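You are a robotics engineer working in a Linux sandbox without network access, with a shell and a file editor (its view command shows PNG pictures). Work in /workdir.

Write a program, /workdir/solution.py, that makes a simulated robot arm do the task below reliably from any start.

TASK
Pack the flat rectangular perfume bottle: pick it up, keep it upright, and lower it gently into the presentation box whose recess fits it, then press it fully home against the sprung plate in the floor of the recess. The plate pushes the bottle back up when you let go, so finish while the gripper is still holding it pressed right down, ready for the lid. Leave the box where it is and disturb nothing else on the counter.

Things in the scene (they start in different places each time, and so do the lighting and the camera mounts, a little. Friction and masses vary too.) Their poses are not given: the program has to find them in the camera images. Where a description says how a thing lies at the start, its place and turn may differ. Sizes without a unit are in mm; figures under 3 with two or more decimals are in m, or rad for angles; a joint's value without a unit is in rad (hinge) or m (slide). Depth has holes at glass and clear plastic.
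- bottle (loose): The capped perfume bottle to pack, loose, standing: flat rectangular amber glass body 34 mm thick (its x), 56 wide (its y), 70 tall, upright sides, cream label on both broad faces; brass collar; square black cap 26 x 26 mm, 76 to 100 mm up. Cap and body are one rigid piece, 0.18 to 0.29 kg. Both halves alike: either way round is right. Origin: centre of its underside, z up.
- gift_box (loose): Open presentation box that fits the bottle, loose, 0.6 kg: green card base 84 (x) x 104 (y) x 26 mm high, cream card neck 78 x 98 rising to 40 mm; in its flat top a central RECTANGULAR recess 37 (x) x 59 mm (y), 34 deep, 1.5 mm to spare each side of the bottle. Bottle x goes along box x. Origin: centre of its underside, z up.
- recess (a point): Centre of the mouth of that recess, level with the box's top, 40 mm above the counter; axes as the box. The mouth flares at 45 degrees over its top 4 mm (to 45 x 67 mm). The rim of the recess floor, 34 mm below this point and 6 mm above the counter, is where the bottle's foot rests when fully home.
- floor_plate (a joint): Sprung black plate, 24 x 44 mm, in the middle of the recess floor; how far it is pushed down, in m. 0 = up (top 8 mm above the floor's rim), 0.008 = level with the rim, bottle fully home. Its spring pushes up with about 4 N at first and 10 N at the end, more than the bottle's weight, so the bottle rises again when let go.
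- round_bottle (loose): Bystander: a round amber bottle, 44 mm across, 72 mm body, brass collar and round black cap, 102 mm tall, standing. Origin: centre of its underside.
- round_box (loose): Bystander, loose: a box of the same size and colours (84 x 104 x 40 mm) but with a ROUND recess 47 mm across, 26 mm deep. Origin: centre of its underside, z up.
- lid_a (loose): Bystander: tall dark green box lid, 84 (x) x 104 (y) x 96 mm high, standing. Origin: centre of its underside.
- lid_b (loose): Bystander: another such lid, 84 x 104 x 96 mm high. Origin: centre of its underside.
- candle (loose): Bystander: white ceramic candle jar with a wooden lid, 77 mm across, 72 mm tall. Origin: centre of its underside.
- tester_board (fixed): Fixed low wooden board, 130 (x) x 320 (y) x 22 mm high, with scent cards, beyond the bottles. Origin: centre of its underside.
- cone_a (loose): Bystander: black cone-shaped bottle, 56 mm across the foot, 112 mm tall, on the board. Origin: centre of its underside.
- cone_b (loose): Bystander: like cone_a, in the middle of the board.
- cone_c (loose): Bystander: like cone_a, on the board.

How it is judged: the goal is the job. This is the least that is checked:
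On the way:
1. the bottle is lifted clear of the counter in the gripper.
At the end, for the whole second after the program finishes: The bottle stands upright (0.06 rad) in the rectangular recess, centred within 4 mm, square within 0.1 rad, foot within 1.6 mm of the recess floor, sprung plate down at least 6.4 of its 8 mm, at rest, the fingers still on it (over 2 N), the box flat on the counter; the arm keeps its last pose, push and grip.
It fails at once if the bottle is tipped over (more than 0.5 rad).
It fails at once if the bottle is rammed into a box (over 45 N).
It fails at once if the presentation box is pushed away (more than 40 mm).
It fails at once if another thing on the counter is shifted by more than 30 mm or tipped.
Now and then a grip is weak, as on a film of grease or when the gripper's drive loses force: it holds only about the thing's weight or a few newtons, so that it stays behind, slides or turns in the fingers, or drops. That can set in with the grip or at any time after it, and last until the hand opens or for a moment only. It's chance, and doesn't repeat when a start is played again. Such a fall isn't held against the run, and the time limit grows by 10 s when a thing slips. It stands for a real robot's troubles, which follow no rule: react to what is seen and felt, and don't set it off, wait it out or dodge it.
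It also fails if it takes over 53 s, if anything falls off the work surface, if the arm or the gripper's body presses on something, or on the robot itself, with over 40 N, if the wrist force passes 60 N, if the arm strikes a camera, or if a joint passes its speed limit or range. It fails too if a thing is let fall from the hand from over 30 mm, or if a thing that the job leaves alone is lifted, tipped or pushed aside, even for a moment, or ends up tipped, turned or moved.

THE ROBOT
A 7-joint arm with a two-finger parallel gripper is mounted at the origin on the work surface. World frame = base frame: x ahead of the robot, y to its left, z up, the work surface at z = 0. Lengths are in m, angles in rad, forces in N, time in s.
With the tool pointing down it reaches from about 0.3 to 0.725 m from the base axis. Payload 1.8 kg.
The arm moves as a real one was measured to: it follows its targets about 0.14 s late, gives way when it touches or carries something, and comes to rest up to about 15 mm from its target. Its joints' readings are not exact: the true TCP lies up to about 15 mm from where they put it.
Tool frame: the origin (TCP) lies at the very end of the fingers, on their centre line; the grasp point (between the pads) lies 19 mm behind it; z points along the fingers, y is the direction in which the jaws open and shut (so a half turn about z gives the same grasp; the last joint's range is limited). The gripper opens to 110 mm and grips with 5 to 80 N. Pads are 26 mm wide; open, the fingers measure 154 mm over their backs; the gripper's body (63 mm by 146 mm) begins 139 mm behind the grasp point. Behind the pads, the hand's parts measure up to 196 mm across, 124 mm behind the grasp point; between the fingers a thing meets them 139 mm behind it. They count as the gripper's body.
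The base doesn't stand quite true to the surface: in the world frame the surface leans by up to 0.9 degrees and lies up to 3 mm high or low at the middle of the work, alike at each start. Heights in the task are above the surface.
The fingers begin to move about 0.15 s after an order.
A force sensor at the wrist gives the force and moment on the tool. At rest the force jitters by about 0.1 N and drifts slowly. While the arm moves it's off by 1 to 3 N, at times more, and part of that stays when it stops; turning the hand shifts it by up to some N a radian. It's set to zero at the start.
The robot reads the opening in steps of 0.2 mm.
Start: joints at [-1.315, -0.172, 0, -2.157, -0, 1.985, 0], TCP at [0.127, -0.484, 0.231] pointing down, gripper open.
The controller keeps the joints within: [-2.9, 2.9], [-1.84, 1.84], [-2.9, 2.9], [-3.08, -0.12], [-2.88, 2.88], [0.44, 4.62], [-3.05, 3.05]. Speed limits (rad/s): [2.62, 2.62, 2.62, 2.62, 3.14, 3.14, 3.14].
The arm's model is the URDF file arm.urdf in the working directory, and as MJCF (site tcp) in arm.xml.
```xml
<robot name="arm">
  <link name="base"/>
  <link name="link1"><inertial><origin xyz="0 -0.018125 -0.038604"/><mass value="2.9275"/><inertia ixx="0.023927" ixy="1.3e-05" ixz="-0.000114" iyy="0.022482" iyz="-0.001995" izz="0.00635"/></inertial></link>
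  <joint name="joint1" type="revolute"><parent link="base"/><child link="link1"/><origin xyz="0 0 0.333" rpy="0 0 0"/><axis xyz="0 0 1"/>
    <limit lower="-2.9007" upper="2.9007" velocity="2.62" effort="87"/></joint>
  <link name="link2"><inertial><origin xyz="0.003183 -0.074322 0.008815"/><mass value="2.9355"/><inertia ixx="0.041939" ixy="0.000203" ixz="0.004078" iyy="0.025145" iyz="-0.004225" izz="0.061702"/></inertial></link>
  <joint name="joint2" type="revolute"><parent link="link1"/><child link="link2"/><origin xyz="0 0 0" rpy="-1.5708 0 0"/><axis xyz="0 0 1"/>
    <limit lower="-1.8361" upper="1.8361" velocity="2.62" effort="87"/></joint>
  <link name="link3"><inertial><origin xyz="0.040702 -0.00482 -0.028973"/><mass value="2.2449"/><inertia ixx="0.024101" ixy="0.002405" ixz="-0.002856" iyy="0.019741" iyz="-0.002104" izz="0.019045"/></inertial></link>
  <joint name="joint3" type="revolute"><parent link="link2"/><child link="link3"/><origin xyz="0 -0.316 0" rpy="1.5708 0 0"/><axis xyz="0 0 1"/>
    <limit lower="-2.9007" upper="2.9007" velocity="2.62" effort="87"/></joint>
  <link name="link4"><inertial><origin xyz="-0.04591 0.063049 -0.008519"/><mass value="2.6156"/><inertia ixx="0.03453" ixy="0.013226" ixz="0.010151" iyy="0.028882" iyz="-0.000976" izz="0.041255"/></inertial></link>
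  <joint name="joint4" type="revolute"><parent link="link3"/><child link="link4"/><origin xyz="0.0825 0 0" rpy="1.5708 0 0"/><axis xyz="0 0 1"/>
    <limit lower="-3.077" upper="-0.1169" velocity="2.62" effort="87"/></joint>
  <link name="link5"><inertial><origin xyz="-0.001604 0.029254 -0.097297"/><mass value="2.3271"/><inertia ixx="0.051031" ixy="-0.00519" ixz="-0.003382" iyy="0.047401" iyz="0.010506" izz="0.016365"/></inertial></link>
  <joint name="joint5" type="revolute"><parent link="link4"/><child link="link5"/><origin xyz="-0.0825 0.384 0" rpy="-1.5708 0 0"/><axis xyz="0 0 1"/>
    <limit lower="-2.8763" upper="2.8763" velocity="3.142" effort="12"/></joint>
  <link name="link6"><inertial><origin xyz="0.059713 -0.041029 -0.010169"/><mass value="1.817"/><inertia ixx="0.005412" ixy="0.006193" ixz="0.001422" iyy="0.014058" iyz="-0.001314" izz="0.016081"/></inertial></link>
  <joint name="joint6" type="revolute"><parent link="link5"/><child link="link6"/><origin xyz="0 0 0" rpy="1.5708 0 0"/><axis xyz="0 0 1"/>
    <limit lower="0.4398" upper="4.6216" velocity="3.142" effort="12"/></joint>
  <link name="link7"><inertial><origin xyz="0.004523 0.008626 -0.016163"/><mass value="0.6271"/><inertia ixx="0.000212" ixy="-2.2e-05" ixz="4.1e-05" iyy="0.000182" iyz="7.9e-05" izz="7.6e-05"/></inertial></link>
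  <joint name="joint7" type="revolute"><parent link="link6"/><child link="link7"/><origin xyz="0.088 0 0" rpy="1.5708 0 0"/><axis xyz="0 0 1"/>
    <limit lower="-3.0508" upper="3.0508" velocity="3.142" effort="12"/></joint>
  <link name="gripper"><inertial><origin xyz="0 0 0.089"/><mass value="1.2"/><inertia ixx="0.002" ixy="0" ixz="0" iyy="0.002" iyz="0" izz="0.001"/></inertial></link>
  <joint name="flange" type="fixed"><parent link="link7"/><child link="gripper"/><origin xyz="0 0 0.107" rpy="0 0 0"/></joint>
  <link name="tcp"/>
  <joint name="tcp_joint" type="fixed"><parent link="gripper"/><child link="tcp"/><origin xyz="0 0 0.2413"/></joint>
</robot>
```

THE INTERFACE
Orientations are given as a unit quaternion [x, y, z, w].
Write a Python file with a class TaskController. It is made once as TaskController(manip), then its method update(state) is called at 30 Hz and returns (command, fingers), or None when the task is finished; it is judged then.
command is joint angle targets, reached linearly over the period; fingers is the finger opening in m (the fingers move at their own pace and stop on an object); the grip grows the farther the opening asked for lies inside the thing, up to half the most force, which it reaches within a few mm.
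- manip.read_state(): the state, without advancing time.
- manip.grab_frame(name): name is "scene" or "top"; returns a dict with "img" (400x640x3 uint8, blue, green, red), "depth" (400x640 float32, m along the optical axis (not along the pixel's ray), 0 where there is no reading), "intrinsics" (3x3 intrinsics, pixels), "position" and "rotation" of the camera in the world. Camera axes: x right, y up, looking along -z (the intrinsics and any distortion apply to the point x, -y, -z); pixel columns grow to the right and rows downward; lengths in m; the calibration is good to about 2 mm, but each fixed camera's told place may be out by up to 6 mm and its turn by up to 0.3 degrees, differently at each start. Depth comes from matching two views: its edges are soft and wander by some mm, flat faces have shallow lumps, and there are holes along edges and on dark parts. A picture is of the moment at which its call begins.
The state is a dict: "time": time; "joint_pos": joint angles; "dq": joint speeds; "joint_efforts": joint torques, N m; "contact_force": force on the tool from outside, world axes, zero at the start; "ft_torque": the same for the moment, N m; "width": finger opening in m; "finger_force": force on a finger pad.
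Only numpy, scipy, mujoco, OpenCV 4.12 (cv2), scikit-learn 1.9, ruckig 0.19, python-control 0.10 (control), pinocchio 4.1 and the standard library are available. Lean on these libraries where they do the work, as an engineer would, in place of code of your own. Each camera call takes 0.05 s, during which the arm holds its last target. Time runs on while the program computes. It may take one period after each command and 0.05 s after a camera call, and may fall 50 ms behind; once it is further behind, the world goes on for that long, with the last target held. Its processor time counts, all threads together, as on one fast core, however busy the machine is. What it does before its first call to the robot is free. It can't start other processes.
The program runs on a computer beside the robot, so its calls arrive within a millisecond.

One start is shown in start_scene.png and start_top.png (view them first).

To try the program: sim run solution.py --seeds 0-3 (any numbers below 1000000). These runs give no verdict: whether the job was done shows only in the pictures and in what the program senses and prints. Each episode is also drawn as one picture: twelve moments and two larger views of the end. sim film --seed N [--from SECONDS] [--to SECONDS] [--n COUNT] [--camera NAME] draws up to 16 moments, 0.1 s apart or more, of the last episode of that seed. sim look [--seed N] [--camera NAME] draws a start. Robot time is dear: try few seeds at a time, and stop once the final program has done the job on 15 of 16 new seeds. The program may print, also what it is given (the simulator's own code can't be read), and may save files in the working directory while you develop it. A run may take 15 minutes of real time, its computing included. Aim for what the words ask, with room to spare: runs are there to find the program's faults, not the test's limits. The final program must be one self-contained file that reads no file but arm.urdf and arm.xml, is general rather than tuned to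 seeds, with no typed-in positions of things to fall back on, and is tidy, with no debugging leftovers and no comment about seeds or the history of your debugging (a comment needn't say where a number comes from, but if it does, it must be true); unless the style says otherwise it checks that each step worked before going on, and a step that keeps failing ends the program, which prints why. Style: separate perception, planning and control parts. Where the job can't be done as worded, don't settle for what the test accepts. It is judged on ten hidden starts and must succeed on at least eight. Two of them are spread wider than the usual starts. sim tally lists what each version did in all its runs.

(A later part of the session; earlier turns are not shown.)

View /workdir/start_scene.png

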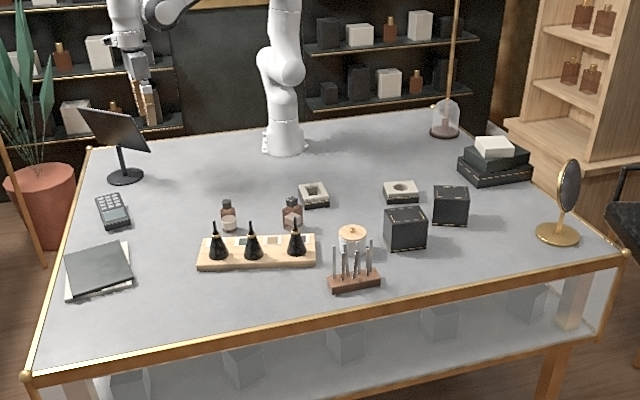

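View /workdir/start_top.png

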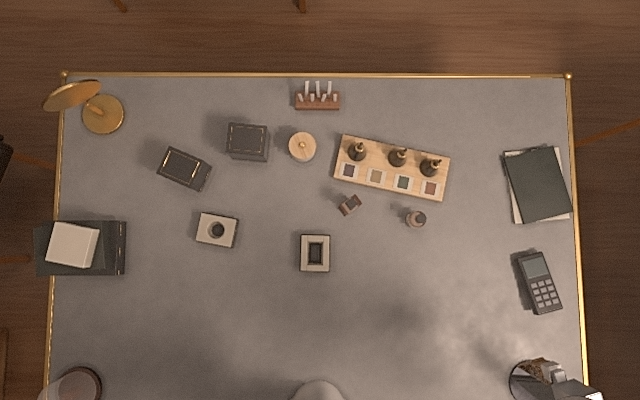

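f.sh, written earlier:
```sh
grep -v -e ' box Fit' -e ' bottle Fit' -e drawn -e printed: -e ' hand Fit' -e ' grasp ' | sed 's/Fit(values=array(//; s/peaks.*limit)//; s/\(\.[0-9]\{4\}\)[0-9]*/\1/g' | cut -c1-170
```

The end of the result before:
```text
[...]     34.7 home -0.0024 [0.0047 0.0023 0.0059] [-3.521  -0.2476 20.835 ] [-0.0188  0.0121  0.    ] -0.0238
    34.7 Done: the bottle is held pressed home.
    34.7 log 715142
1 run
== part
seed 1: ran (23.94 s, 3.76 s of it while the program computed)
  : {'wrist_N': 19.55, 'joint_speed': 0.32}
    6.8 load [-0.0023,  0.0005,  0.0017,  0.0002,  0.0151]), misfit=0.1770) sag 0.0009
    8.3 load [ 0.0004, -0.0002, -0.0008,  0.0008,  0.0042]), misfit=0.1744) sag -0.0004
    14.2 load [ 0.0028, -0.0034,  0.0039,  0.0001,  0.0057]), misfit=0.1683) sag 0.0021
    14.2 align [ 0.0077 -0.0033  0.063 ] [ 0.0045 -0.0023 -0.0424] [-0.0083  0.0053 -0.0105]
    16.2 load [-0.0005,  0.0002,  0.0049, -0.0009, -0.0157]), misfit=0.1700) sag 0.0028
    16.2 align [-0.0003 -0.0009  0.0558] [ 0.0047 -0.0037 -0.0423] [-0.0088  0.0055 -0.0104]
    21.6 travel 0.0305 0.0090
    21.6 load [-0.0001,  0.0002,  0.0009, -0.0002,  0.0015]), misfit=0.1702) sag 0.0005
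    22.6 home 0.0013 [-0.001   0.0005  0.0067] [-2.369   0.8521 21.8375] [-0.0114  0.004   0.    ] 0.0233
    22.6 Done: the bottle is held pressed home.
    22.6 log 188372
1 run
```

```bash
cd /workdir; sim film --seed 13 --from 11.8 --to 13.4 --n 16 | tee /tmp/o; cp $(grep -o '/workdir/pics/.*png' /tmp/o) pics/c.png; python3 dev/lg.py 547275 9 14
```

View /workdir/pics/c.png

View /workdir/pics/a.png

```text
picture: /workdir/pics/part_0_13.png
```

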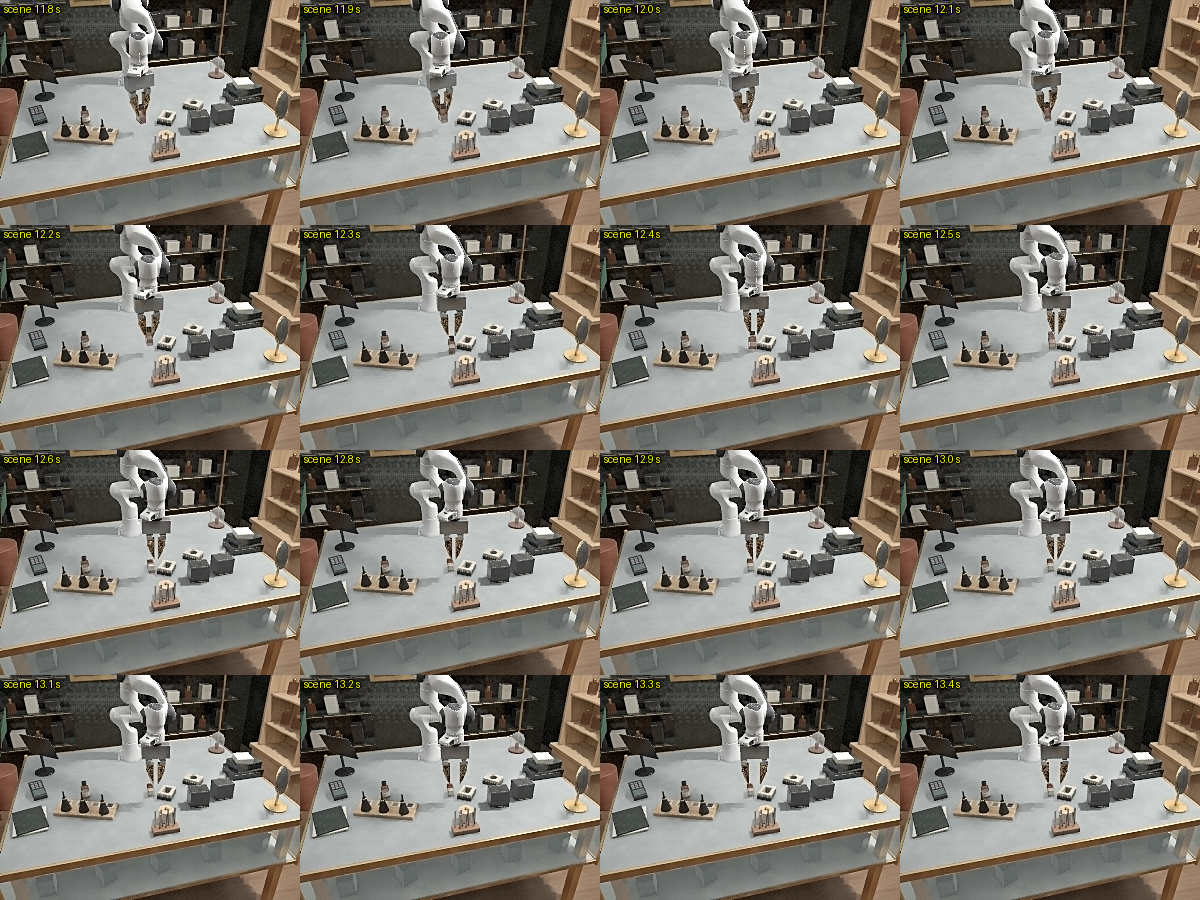

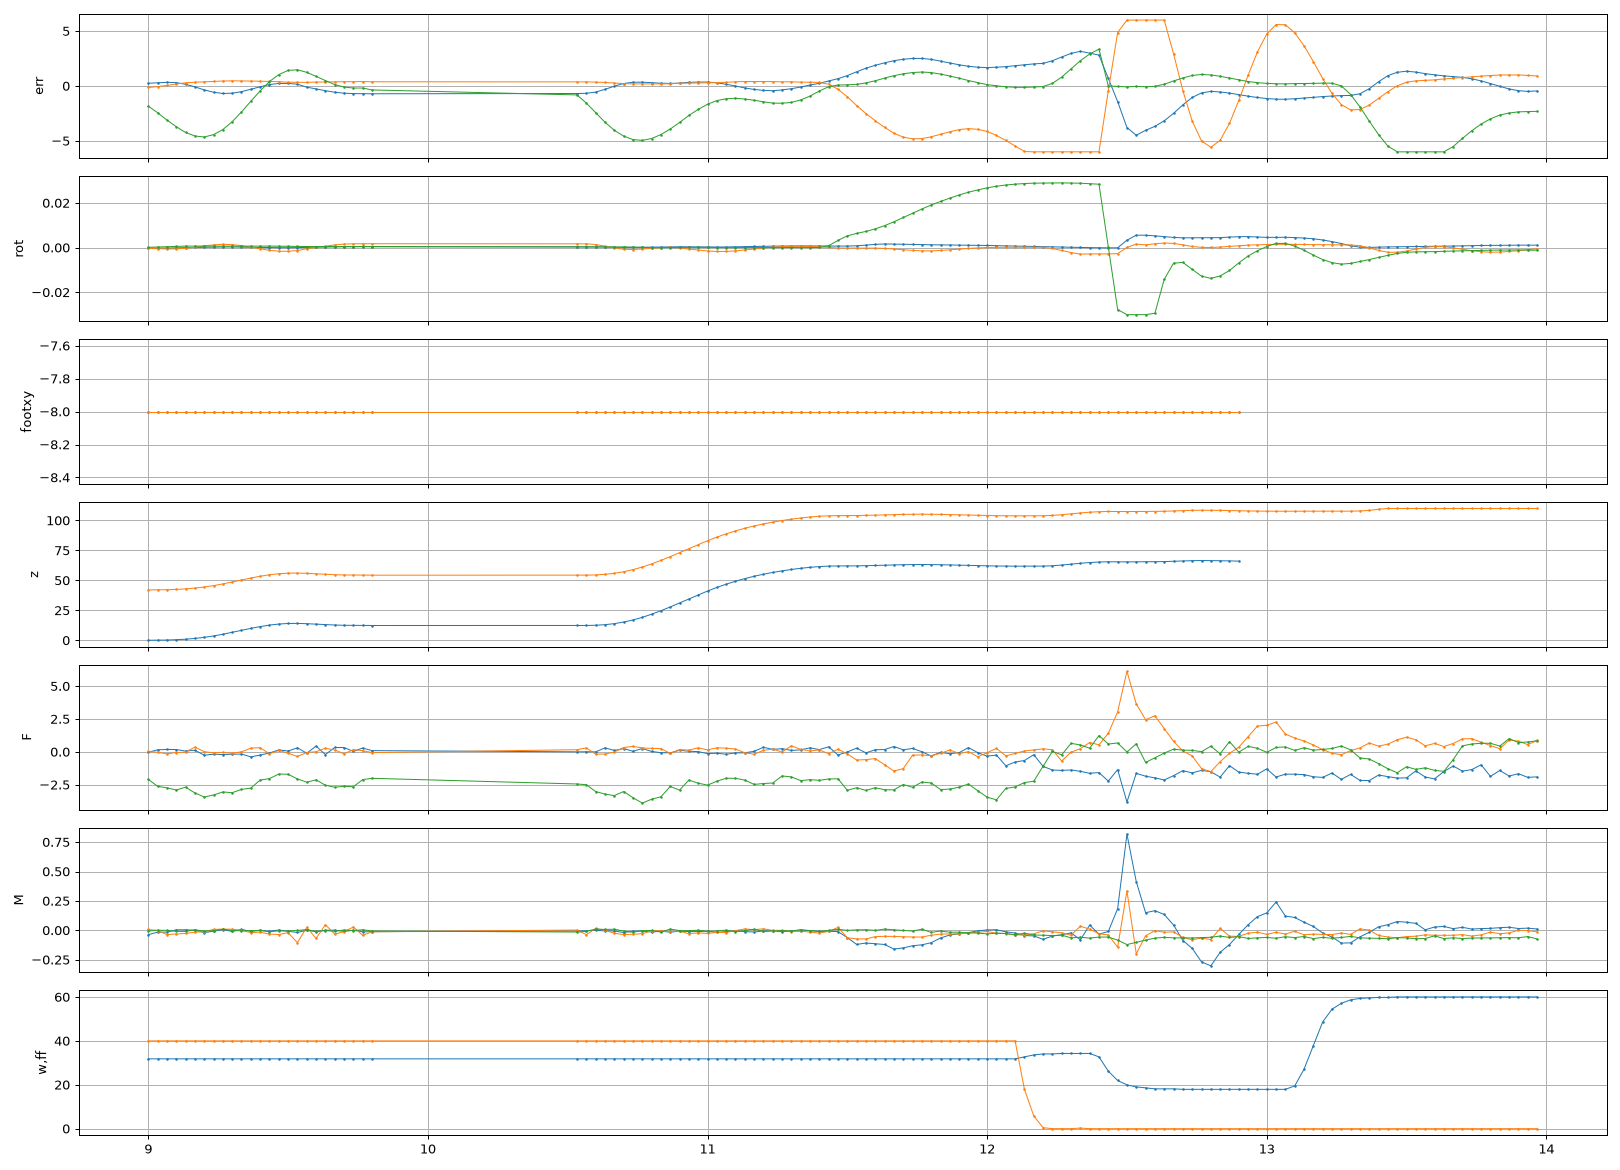

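```bash
cd /workdir; sed -i "s/len(s.fr)<7 and s.fr.append((_now\[0\],n,dict(f,depth=f\['depth'\].astype('f2'))))/s.fr.append((_now[0],n,f));s.fr=s.fr[:7]+s.fr[7:][-7:]/; s/_fits\[:20\]/_fits[:14]/; s/if len(guess)==5 or backdrop is not None/if len(guess)==5 or k.get('reach')==10/" dev/tail.py; (cat solution.py dev/tail.py; echo "MODE='drop'"; cat dev/inj.py) > dev/inj_drop.py; sim run dev/inj_drop.py --seeds 13 | tee /tmp/o| cut -c1-200;  cp $(grep -o '/workdir/pics/.*png' /tmp/o) pics/c.png
```

View /workdir/pics/c.png

```text
seed 13: ran (18.9 s, 2.7 s of it while the program computed)
  peaks (forces smoothed over 0.04 s; joint_speed as a share of its limit): {'wrist_N': 4.42, 'joint_speed': 0.46}
  printed:
    0.0 box Fit(values=array([0.5707, 0.1043, 0.9505]), misfit=0.1257918960358002) 0.3452851975650992
    0.0 box Fit(values=array([0.471 , 0.3051, 2.3401]), misfit=0.25594331484270433) 0.16856154802410597
    0.0 bottle Fit(values=array([ 0.6401, -0.0804,  1.9367]), misfit=0.15037902778668336) [-0.0008 -0.0019 -0.048 ] 0.08447784585551517
    0.0 bottle Fit(values=array([ 0.4554, -0.3503, -0.0178]), misfit=0.4016823039609096) [-0.0032  0.0004 -0.0211] 3.7340762723334215
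    5.1 hand Fit(values=array([ 0.6429, -0.0808]), misfit=0.2001890197107136)
    8.3 load Fit(values=array([-0.0021,  0.0005,  0.0004,  0.0013,  0.0184]), misfit=0.18252863673229716) sag 9.960542971372982e-05
    8.3 grasp [ 0.0008  0.     -0.042 ]
    10.0 load Fit(values=array([-0.0001, -0.    ,  0.0007,  0.0008,  0.0207]), misfit=0.18324687111507001) sag 0.00032459246240351143
    12.7 Letting go: the fingers are not on the bottle's body.
    17.0 bottle Fit(values=array([ 0.4552, -0.3501,  0.0318]), misfit=0.3887187456967071) [-0.003   0.0003 -0.0714] 3.5735819705837493
    17.0 Stopped: the flat bottle is not standing anywhere in sight.
    17.0 log 547275
seed 13 drawn, picture: /workdir/pics/film_33_13.png
1 run
```

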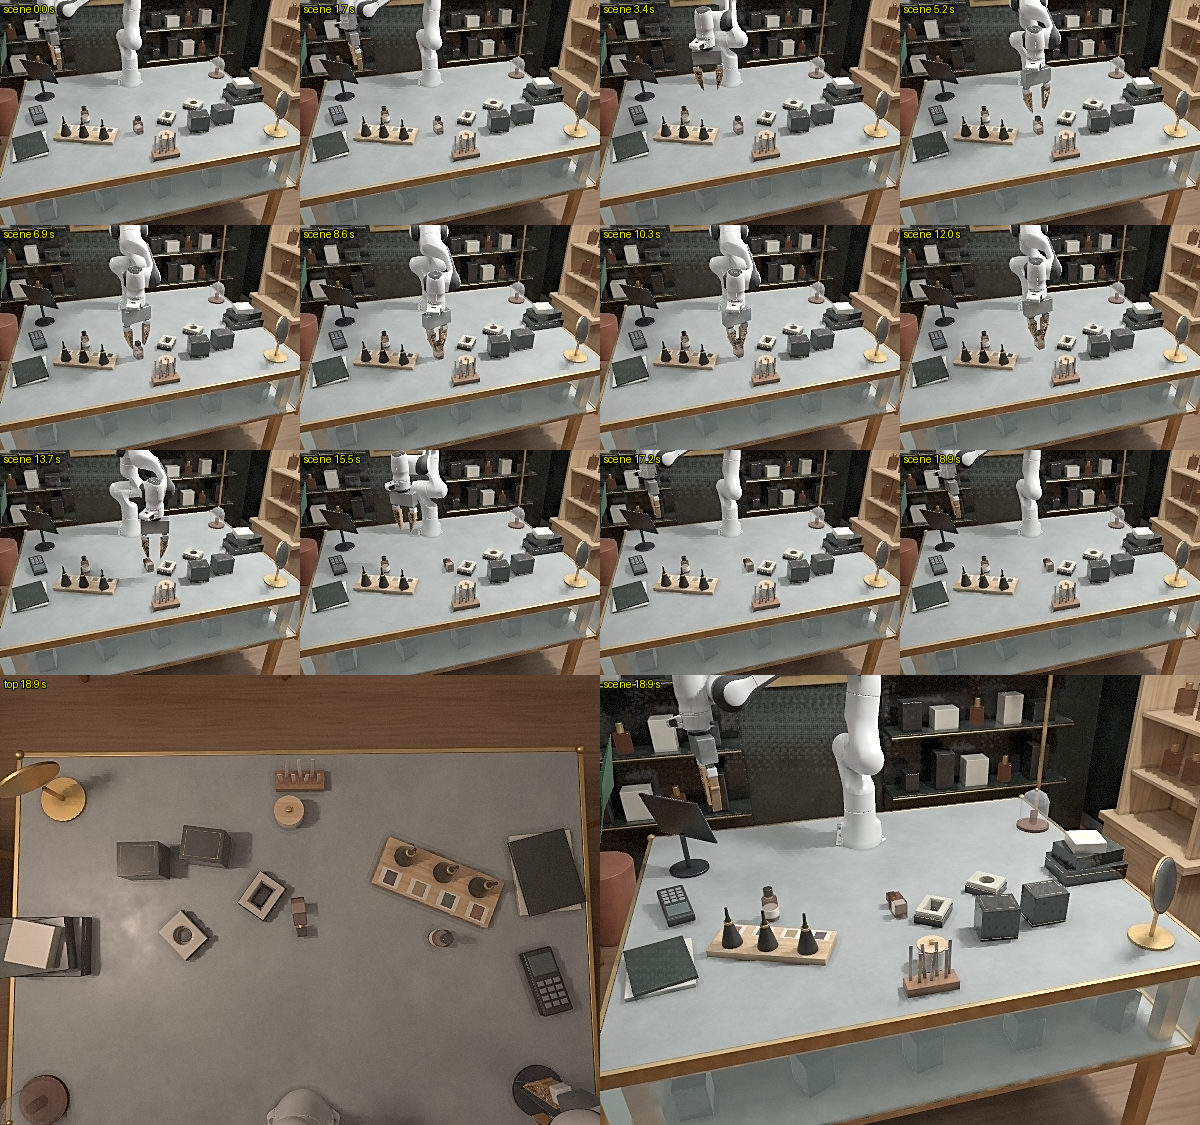

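```bash
cd /workdir; PYTHONPATH=dev python3 - <<'E'
from ed import *
rep("import numpy as np\n","import numpy as np\nimport ruckig\n")
span("    duration = max(np.pi / 2","\n\n# ====",'''    limits, profile = ruckig.InputParameter(1), ruckig.Trajectory(1)
    limits.current_position, limits.target_position = [0.0], [along[-1]]
    limits.max_velocity, limits.max_acceleration, limits.max_jerk = [speed], [2.5 * speed], [10 * speed]
    ruckig.Ruckig(1).calculate(limits, profile)
    times = np.linspace(0, profile.duration, max(int(profile.duration / DT) + 2, 8))[1:]
    return CubicSpline(along, waypoints)([profile.at_time(t)[0][0] for t in times])
''')
rep("speed / 1.6, speed / 0.6","speed / 1.2, speed / 0.4")
rep("waypoints[1:], 0.2)","waypoints[1:], 0.125)")
span('        """How far the bottle has gone down against',"    def bearing_point",'''        """How far the bottle has gone down since it last moved freely."""
        loaded = itertools.takewhile(lambda sample: sample[1] > 2.0, reversed(self.stroke))
        return np.ptp([height for height, _ in loaded] or [0.0])

''')
E
(cat solution.py dev/tail.py; echo "MODE='drop'"; cat dev/inj.py) > dev/inj_drop.py; sim run dev/inj_drop.py --seeds 13-14 | sh dev/f.sh
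```

```text
seed 13: ran (25.48 s, 3.82 s of it while the program computed)
  : {'wrist_N': 3.63, 'joint_speed': 0.39}
    8.4 load [-0.0014,  0.0001,  0.0002,  0.0012,  0.0275]), misfit=0.1882) sag -3.0817e-06
    10.2 load [ 0.0005, -0.    ,  0.0191, -0.0028,  0.0437]), misfit=0.1924) sag 0.0123
    10.2 The grip is weak: gripping again.
    14.0 load [-0.0012,  0.0003,  0.0004,  0.0011,  0.0179]), misfit=0.1834) sag 0.0001
    15.9 load [ 0.0003, -0.    ,  0.0002,  0.0007,  0.0306]), misfit=0.1921) sag 1.7243e-05
    18.9 Letting go: the fingers are not on the bottle's body.
    23.6 Stopped: the flat bottle is not standing anywhere in sight.
    23.6 log 547275
seed 14: ran (18.77 s, 2.17 s of it while the program computed)
  : {'wrist_N': 3.88, 'joint_speed': 0.52}
    7.9 load [-0.0012,  0.0004, -0.0003,  0.    ,  0.0081]), misfit=0.1777) sag -0.0001
    9.4 load [ 0.0005, -0.0002,  0.0009, -0.0006,  0.0014]), misfit=0.1836) sag 0.0006
    12.3 Letting go: the fingers are not on the bottle's body.
    16.9 Stopped: the flat bottle is not standing anywhere in sight.
    16.9 log 313183
2 run
```

```bash
cd /workdir; sim film --seed 14 --from 11.9 --to 13.1 --n 12 | tee /tmp/o; python3 - <<E
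import cv2,numpy as np
a=cv2.imread("$(grep -o '/workdir/pics/.*png' /tmp/o)");print(a.shape);h=a.shape[0]//3;w=a.shape[1]//4
T=[cv2.resize(a[i*h+75:i*h+135,j*w+115:j*w+195],None,fx=6,fy=6,interpolation=cv2.INTER_CUBIC) for i in range(3) for j in range(4)]
cv2.imwrite('pics/c.png',np.vstack([np.hstack(T[i:i+4]) for i in(0,4,8)]))
E
```

View /workdir/pics/c.png

```text
picture: /workdir/pics/part_1_14.png
(675, 1200, 3)
```

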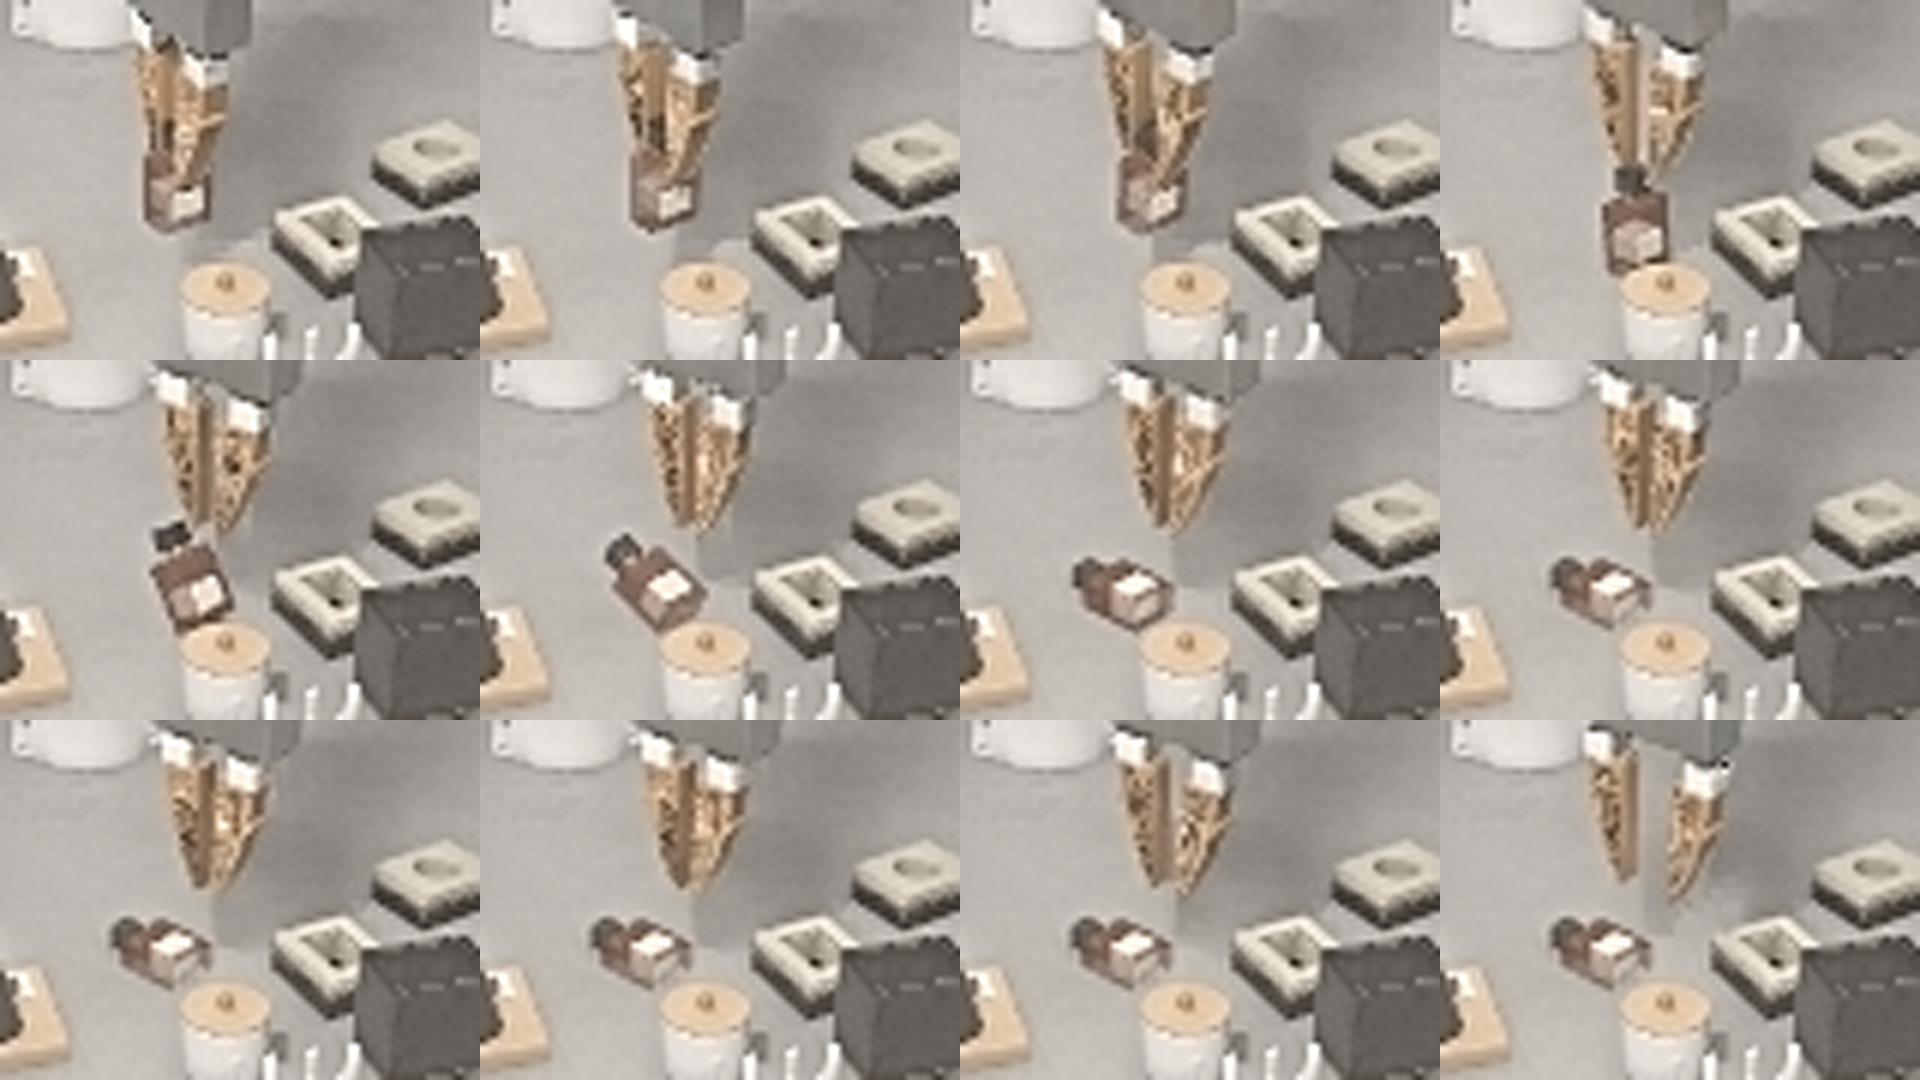

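```bash
cd /workdir; python3 - <<'E'
import pickle,numpy as np
np.set_printoptions(precision=1,suppress=True,linewidth=220)
for k,a,b in(('547275',8,11),('266549',7.5,10),('547275',16.5,18.7)):
    L=[l for l in pickle.load(open(f'dev/log_{k}.pkl','rb'))[0] if a<l['time']<b][::2]
    print(np.array([[l['contact_force'][2],l['finger_force'],l['width']*1e3,l['p'][2]*1e3] for l in L]).T)
E
PYTHONPATH=dev python3 - <<'E'
from ed import *
span("def find_obstacles","def without_bottle",'''def find_obstacles(top, bottle):
    """Points on everything that stands on the counter, other than the bottle."""
    points = top.points()
    points = points[ndimage.binary_opening(within_reach(points) & (points[..., 2] > 0.010))]
    return points[(np.linalg.norm((points - bottle.position)[:, :2], axis=1) > 0.042) & (points[:, 2] < 0.2)]


''')
rep("find_obstacles(top, self.bottle, self.box)","find_obstacles(top, self.bottle)")
rep("> GRIP_HEIGHT - 0.01)","> GRIP_HEIGHT + 0.005)")
span("CARRY_HEIGHT = BOX","\n\ndef bearing",'''SKIM_HEIGHT = 0.013           # the bottle's foot over bare counter: too low for a fall to topple it
CLEARANCE = 0.022             # the bottle's foot over anything else
HOVER_HEIGHT = BOX_HEIGHT + CLEARANCE
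''')
rep("np.linspace(0, 1, 25)[:, None]","np.linspace(0, 1, 60)[:, None]")
rep("    tree = cKDTree(obstacles[:, :2])\n",'''    levels = [(top, cKDTree(obstacles[obstacles[:, 2] > bottom, :2]))
              for bottom, top in ((0, BOX_HEIGHT), (BOX_HEIGHT + 0.01, 0.105), (0.11, 0.14))]
''')
span("        below = np.array([obstacles[near","def timed",'''        needed = np.full(len(path), SKIM_HEIGHT)
        for top, tree in levels:
            needed[np.isfinite(tree.query(path, distance_upper_bound=0.062)[0])] = top + CLEARANCE
        along = np.append(0, np.cumsum(np.linalg.norm(np.diff(path, axis=0), axis=1)))
        heights = np.max(needed - 1.2 * np.abs(along - along[:, None]), axis=1)
        heights = ndimage.gaussian_filter1d(heights, 1.0, mode="nearest")
        options.append((np.trapezoid(1 + 100 * (heights - SKIM_HEIGHT), along), np.c_[path, heights]))
    return min(options, key=lambda option: option[0])[1]


''')
rep("gripped_at + 0.012 * UP","gripped_at + SKIM_HEIGHT * UP")
span("    def carry(self","    def align(",'''    def carry(self, yaw):
        """Take the bottle to just above the recess; stop and look if its weight leaves the hand."""
        for count in range(self.ATTEMPTS):
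            path = plan_carry(self.held().position, self.eyes.box.position, self.eyes.obstacles)
            yaws = np.linspace(self.arm.target[3], yaw, len(path))
            waypoints = [[*(foot - turn(a) @ self.grasp.position), a, 0] for foot, a in zip(path, yaws)]
            loads = deque([self.arm.wrench(6)[2]] * 20, maxlen=30)
            for _ in itertools.chain(self.follow(waypoints[:1], 0.12), self.follow(waypoints[1:], 0.125)):
                loads.append(self.arm.wrench(3)[2])
                lightened = loads[-1] - np.median(loads) > self.LOST_WEIGHT
                if lightened and self.held().position[2] < 2 * SKIM_HEIGHT and count < self.ATTEMPTS - 1:
                    break
                yield
            else:
                break
            print('lightened')  # DEV
            yield from self.settle(0.002)
            if self.has_slipped(reach=7):
                raise GripLost("the bottle has slid down in the fingers")
        yield from self.move(self.arm.target[:3] - (path[-1, 2] - HOVER_HEIGHT) * UP, 0.1)
        yield from self.settle()

''')
rep('''            seen = self.look(bottle)
            if seen.sag(self.held().position) < self.SLIP and''','''            if not self.has_slipped() and''')
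rep("    def foot_is_at",'''    def has_slipped(self, **options):
        return self.look(self.eyes.bottle, **options).sag(self.held().position) > self.SLIP

    def foot_is_at''')
E
cat > dev/t4.py <<'E'
from lg import *
import glob
solution.print=lambda *a:0
fig,ax=plt.subplots(4,4,figsize=(18,13))
for f,a in zip(glob.glob('dev/log_*'),ax.ravel()):
    Fr=pickle.load(open(f,'rb'))[1][:7];e=Perception(Fake({n:[dict(x[2],depth=x[2]['depth'].astype('f4')) for x in Fr if x[1]==n] for n in('top','scene')}))
    t=time.process_time();p=plan_carry(e.bottle.position,e.box.position,e.obstacles);t=time.process_time()-t;T=timed(np.c_[p,p[:,:2]*0],.125)
    for o,s in((e.obstacles,2),(p,14)):a.scatter(-o[:,1],o[:,0],c=o[:,2],s=s,vmin=0,vmax=.13,cmap='turbo')
    a.set_aspect(1);a.set_title('%.2fs plan, %.1fs, acc %.1f'%(t,len(T)/30,abs(np.diff(T,2,axis=0)).max()*900))
plt.tight_layout();plt.savefig('pics/c.png',dpi=90)
E
OMP_NUM_THREADS=1 python3 dev/t4.py
```

View /workdir/pics/c.png

```text
[[-0.1 -0.   0.4  0.4  0.   0.   0.2  0.2  0.1 -0.9 -1.5 -1.7 -1.7 -1.5 -1.2 -0.7 -0.6 -0.5 -0.4 -0.3 -0.3 -0.2]
 [ 0.   0.   2.1 40.  40.  29.7 14.  13.3 13.3 13.3 13.3 13.3 13.3 13.3 13.3 13.3 13.3 13.3 13.3 13.3 13.3 13.3]
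 [39.  36.3 33.8 31.8 31.8 32.  33.2 33.2 33.2 33.2 33.2 33.2 33.2 32.9 32.9 32.7 32.5 32.3 32.3 32.3 32.3 32.3]
 [42.9 42.8 42.8 42.8 42.8 42.8 42.7 42.7 42.7 42.8 42.9 43.4 44.7 46.9 49.9 52.9 55.1 55.9 55.9 55.9 55.9 56.2]]
[[ 0.2  0.   1.2 -0.1  0.1 -0.1  0.  -1.  -0.9 -0.7 -0.9 -0.3 -0.   0.2 -0.  -0.1  0.   0.1  0.8]
 [ 0.   0.4 41.  39.9 39.9  9.   7.3  7.3  7.3  7.3  7.3  7.3  7.3  7.3  7.3  7.3  7.3  7.3  7.3]
 [37.6 35.2 32.  32.  32.  33.4 33.6 33.6 33.6 33.4 33.4 33.4 33.2 33.2 33.2 32.9 32.9 32.9 32.9]
 [42.3 42.3 42.3 42.3 42.3 42.3 42.6 42.8 43.7 45.2 47.4 50.  52.6 54.6 55.7 55.8 55.8 55.6 55.6]]
[[ -2.8  -2.8  -3.1  -3.2  -3.1  -3.4  -3.2  -3.5  -2.6  -2.1  -2.3  -1.8  -1.8  -2.1  -2.3  -2.7  -2.8  -2.8  -2.8  -3.1  -2.5  -2.   -2.4  -2.9  -2.7  -2.7  -2.7  -3.1  -3.2  -2.8  -1.7]
 [ 40.   40.   40.   40.   40.   40.   40.   40.   40.   40.   40.   40.   40.   40.   40.   40.   40.   40.   40.   40.   40.   40.   40.   40.   40.   40.   40.   40.   40.   19.5   0.7]
 [ 31.6  31.6  31.6  31.6  31.6  31.6  31.6  31.6  31.6  31.6  31.6  31.6  31.6  31.6  31.6  31.6  31.6  31.6  31.6  31.6  31.6  31.6  31.6  31.6  31.6  31.6  31.6  31.6  31.6  32.7  34. ]
 [ 55.   55.   55.1  55.8  57.4  60.5  65.2  71.5  78.7  85.9  92.2  97.2 100.5 102.3 103.  103.1 103.1 103.1 103.2 103.6 104.5 105.5 106.  105.8 105.1 104.2 103.6 103.4 103.7 104.2 104.6]]
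```

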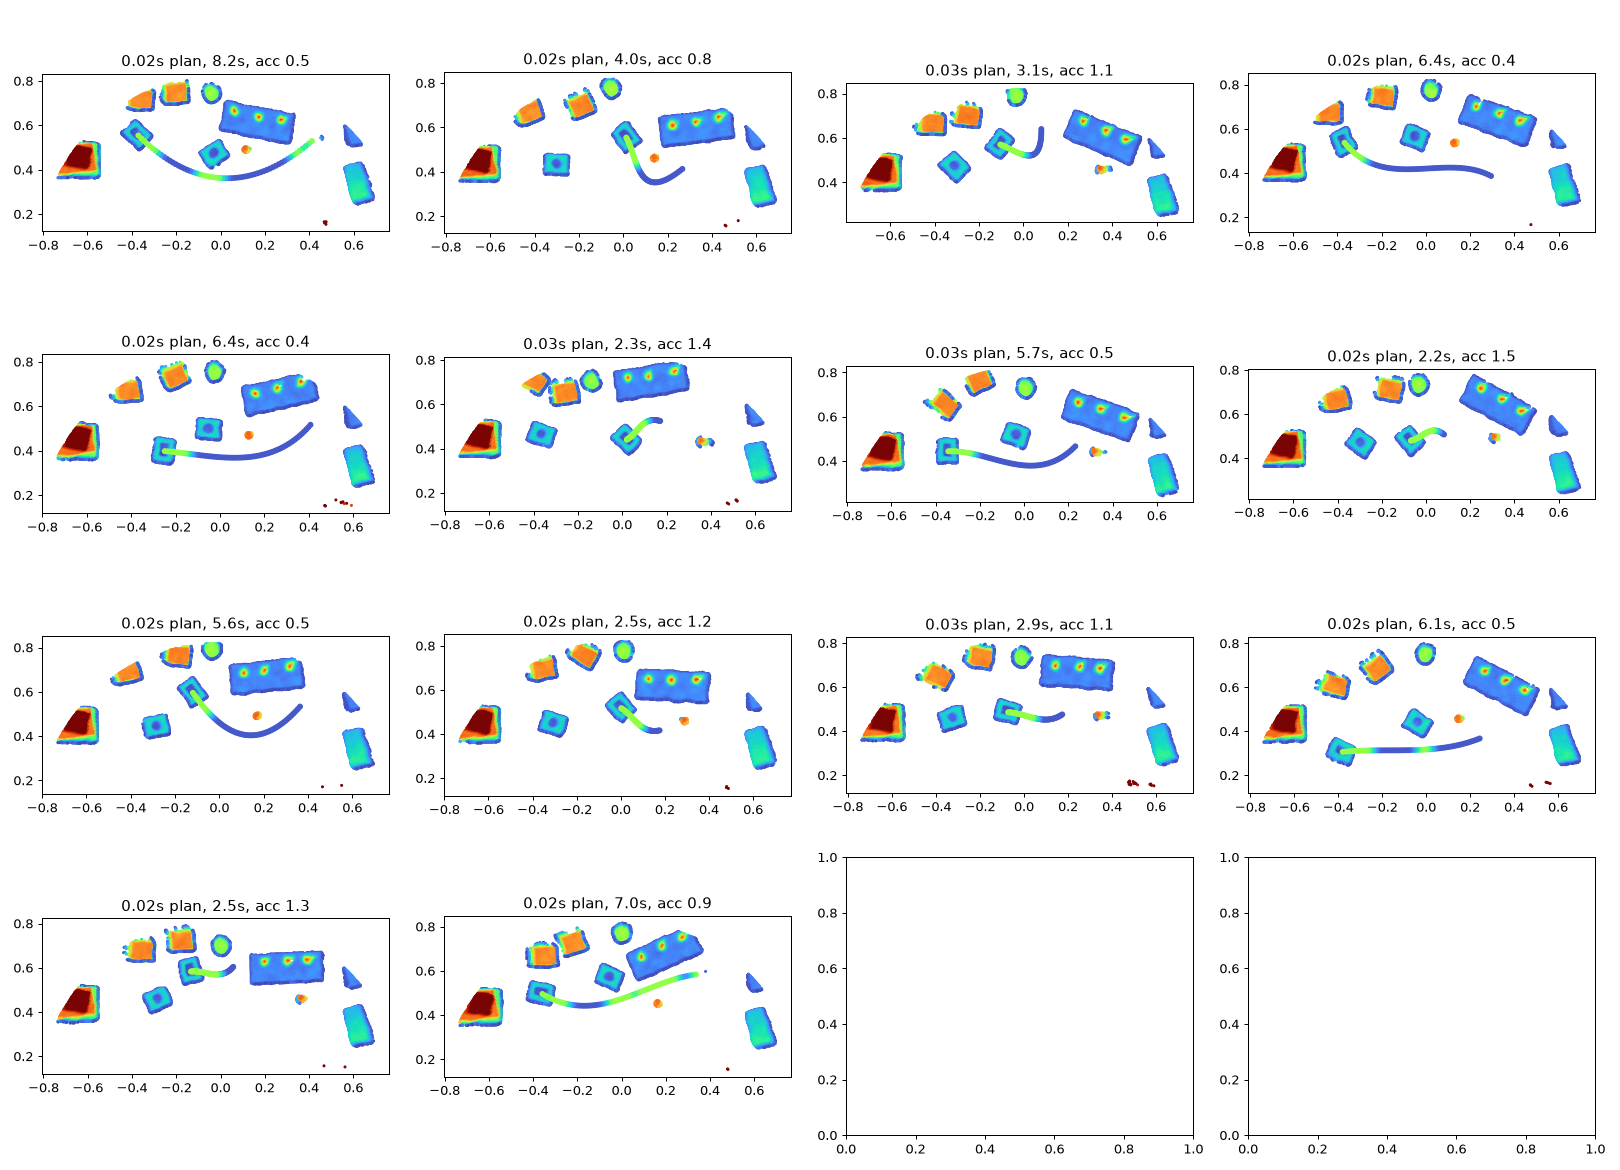

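```bash
cd /workdir; PYTHONPATH=dev python3 - <<'E'
from ed import *
span("    points = points[ndimage.binary_opening(within_reach(points) & (points[..., 2] > 0.010","def without_bottle",'''    raised = within_reach(points) & (points[..., 2] > 0.010) & (points[..., 2] < 0.2)
    for height in (0.0, SHOULDER_HEIGHT):
        raised &= np.linalg.norm((top.at_height(height) - bottle.position)[..., :2], axis=-1) > 0.04
    return points[ndimage.binary_opening(raised)]


''')
span("    levels = [(top","    options = []",'''    # Obstacles by height class; a tall one gets a wider berth, as depth misses its glass.
    levels = [(top, berth, cKDTree(obstacles[obstacles[:, 2] > bottom, :2])) for bottom, top, berth in
              ((0.0, BOX_HEIGHT, 0.058), (BOX_HEIGHT + 0.01, 0.105, 0.074), (0.11, 0.14, 0.074))]
''')
rep("for top, tree in levels","for top, berth, tree in levels");rep("upper_bound=0.062","upper_bound=berth")
rep("np.linspace(-0.24, 0.24, 9)","np.linspace(-0.36, 0.36, 15)")
rep("def timed(",'''def can_stand_at(position, obstacles):
    return np.linalg.norm((obstacles - position)[:, :2], axis=1).min() > 0.05


def timed(''')
rep("    FIRM_GRIP = 20.0\n","    FIRM_GRIP = 35.0                          # a sound grip presses a pad with 40 N\n    LOST_WEIGHT = 1.2                         # the bottle weighs 1.8 N at the least\n")
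span("    def pick_up(self","    def align(",'''    def pick_up(self, foot_height):
        """Grip the bottle and lift it a little; grip again if it doesn't come along."""
        opening = self.arm.opening
        for _ in range(self.ATTEMPTS):
            yield from self.close(foot_height)
            seen = self.look(self.eyes.bottle)
            self.grasp.position[0] = (seen.foot - seen.hand) @ self.arm.hand().rotation[:, 0]
            self.foot_is_at(foot_height)
            gripped_at = self.arm.target[:3].copy()
            yield from self.move(gripped_at + SKIM_HEIGHT * UP, 0.06)
            yield from self.settle(0.002)
            if self.grip_is_firm() and not self.has_slipped():
                return
            print("The grip is weak: gripping again.")
            yield from self.set_down(opening)
            yield from self.move(gripped_at, 0.06)
            yield from self.settle()
        raise StepFailed("the bottle keeps sliding out of the fingers")

    def carry(self, yaw):
        """Take the bottle to just above the recess; if the grip fails, put it down and grip again."""
        for _ in range(self.ATTEMPTS + 1):
            if (yield from self.travel(yaw)):
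                return
            yield from self.settle(0.002)
            print('halted', self.arm.state["finger_force"])  # DEV
            if self.grip_is_firm() and not self.has_slipped(reach=7):
                continue
            print("The grip has weakened on the way: putting the bottle down to grip it again.")
            yield from self.move(self.arm.target[:3] - max(self.held().position[2] - 0.025, 0) * UP, 0.08)
            yield from self.settle(0.002)
            yield from self.set_down(RELEASE_OPENING)
            yield from self.move(np.append(self.arm.target[:2], GRIP_HEIGHT), 0.06)
            yield from self.settle()
            hand = self.arm.hand()
            seen = self.look(self.eyes.bottle, Pose(hand.position * [1, 1, 0], hand.rotation @ SQUARE_GRIP), reach=7)
            yield from self.move(np.append(seen.foot[:2], GRIP_HEIGHT), 0.06)
            yield from self.settle()
            yield from self.pick_up(0.0)
        raise StepFailed("the bottle can't be carried to the box")

    def travel(self, yaw):
        """Follow the route to the box (True), or halt over bare counter if the grip feels wrong."""
        path = plan_carry(self.held().position, self.eyes.box.position, self.eyes.obstacles)
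        yaws = np.linspace(self.arm.target[3], yaw, len(path))
        waypoints = [[*(foot - turn(a) @ self.grasp.position), a, 0] for foot, a in zip(path, yaws)]
        loads = deque([self.arm.wrench(6)[2]] * 20, maxlen=30)
        for _ in itertools.chain(self.follow(waypoints[:1], 0.12), self.follow(waypoints[1:], 0.125)):
            foot = self.held().position
            loads.append(self.arm.wrench(3)[2])
            grounded = foot[2] < 1.5 * SKIM_HEIGHT and loads[-1] - np.median(loads) > self.LOST_WEIGHT
            if (grounded or not self.grip_is_firm()) and can_stand_at(foot, self.eyes.obstacles):
                return False
            yield
        yield from self.move(self.arm.target[:3] - (path[-1, 2] - HOVER_HEIGHT) * UP, 0.1)
        yield from self.settle()
        return True

''')
rep("self.pick_up()\n","self.pick_up(self.eyes.bottle.position[2])\n")
rep("    def has_slipped",'''    def grip_is_firm(self):
        return self.arm.state["finger_force"] > self.FIRM_GRIP

    def has_slipped''')
span("    def look(self","        self.arm.correct(seen.hand)",'''    def look(self, near, bottle=None, **options):
        """Sight the hand and the bottle (by default the held one), and correct the arm's idea of where it is."""
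        self.arm.correct(self.eyes.with_true_height(self.arm.hand()).position)
        seen = self.eyes.locate_load(self.arm.hand(), self.arm.state["width"], bottle or self.held(), near, **options)
''')
rep("* UP, turn(np.pi / 2))","* UP, SQUARE_GRIP)")
rep("HOVER_HEIGHT = BOX_HEIGHT + CLEARANCE\n","HOVER_HEIGHT = BOX_HEIGHT + CLEARANCE\nRELEASE_OPENING = BOTTLE_THICKNESS + 0.024\nSQUARE_GRIP = turn(np.pi / 2)  # the bottle in the hand's frame, with the pads on its broad faces\n")
rep("self.set_down(BOTTLE_THICKNESS + 0.026)","self.set_down(RELEASE_OPENING)");rep("self.open(BOTTLE_THICKNESS + 0.026)","self.open(RELEASE_OPENING)");rep("self.open(BOTTLE_THICKNESS + 0.016)","self.open(RELEASE_OPENING)")
E
sed -i "s/'drop':d<.16/'drop':d<.3 and abs(st['dq']).max()>.15 and st['time']>11/; s/'drop':8/'drop':999/" dev/inj.py
(cat solution.py dev/tail.py; echo "MODE='drop'"; cat dev/inj.py) > dev/inj_drop.py; sim run dev/inj_drop.py --seeds 8-9 | sh dev/f.sh
```

```text
seed 8: ran (36.14 s, 5.42 s of it while the program computed)
  : {'wrist_N': 18.02, 'joint_speed': 0.2}
    7.8 load [-0.002 , -0.    ,  0.001 ,  0.0007,  0.0094]), misfit=0.1469) sag 0.0005
    9.5 load [ 0.0003,  0.    ,  0.0059, -0.    ,  0.0111]), misfit=0.1680) sag 0.0032
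    14.3 halted 2.4889e-05
    14.3 The grip has weakened on the way: putting the bottle down to grip it again.
    16.7 load [ 0.0057, -0.0062,  0.003 ,  0.0009,  0.0001]), misfit=0.1995) sag 0.0014
    19.0 load [ 0.0008, -0.    , -0.0008,  0.0006,  0.0003]), misfit=0.1872) sag -0.0004
    20.8 load [-0.0017,  0.0006,  0.0022,  0.0004,  0.0154]), misfit=0.1857) sag 0.0010
    25.9 load [ 0.0055, -0.0019,  0.0015, -0.0008,  0.0578]), misfit=0.1682) sag 0.0007
    25.9 align [ 0.0077 -0.0025  0.0605] [ 0.0009 -0.0009 -0.043 ] [ 0.0039 -0.0093 -0.0066]
    27.8 load [-0.0003,  0.0004,  0.0004, -0.0008,  0.058 ]), misfit=0.1647) sag 0.0003
    27.8 align [-0.0018 -0.      0.0556] [-0.0002 -0.0008 -0.043 ] [ 0.0036 -0.0089 -0.0066]
    33.7 travel 0.0087 0.0051
    33.7 load [-0.0014,  0.0004,  0.0054, -0.0016,  0.0201]), misfit=0.2163) sag 0.0028
    34.8 home -0.0013 [0.0041 0.0007 0.0064] [-1.7562 -1.054  20.5229] [-0.0057  0.0035  0.    ] 0.0164
    34.8 Done: the bottle is held pressed home.
    34.8 log 093790
seed 9: ran (35.31 s, 5.39 s of it while the program computed)
  : {'wrist_N': 20.23, 'joint_speed': 0.34}
    7.2 load [-0.0015,  0.0006,  0.0021,  0.0001,  0.0095]), misfit=0.2098) sag 0.0012
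    8.9 load [-0.0011, -0.    ,  0.001 ,  0.0008,  0.0107]), misfit=0.2059) sag 0.0006
    13.6 halted 0.1018
    13.6 The grip has weakened on the way: putting the bottle down to grip it again.
    16.0 load [ 0.0007, -0.0006,  0.0043, -0.0007, -0.0759]), misfit=0.1578) sag 0.0024
    18.2 load [-0.0018,  0.0002,  0.0016, -0.0024, -0.058 ]), misfit=0.1734) sag 0.0010
    20.1 load [ 0.0002, -0.    , -0.0006, -0.0007, -0.0102]), misfit=0.1899) sag -0.0002
    25.2 load [ 0.0061, -0.0046, -0.0052, -0.0021,  0.0113]), misfit=0.2012) sag -0.0023
    25.2 align [ 0.0017 -0.0066  0.0591] [-0.0034  0.0015 -0.0429] [ 0.0003 -0.0025 -0.0084]
    27.1 load [-0.    , -0.0001, -0.0052, -0.0021,  0.0224]), misfit=0.1934) sag -0.0024
    27.1 align [-0.0004 -0.0006  0.0565] [-0.0034  0.0014 -0.0429] [ 0.0003 -0.0026 -0.0083]
    32.8 travel 0.0088 0.0043
    32.8 load [ 0.0008, -0.0001,  0.0001, -0.0014, -0.0267]), misfit=0.2061) sag 0.0003
    34.0 home -0.0021 [0.0051 0.0012 0.0065] [-3.0157 -0.5169 22.3203] [-0.0176  0.0096  0.    ] 0.0419
    34.0 Done: the bottle is held pressed home.
    34.0 log 605802
2 run
```

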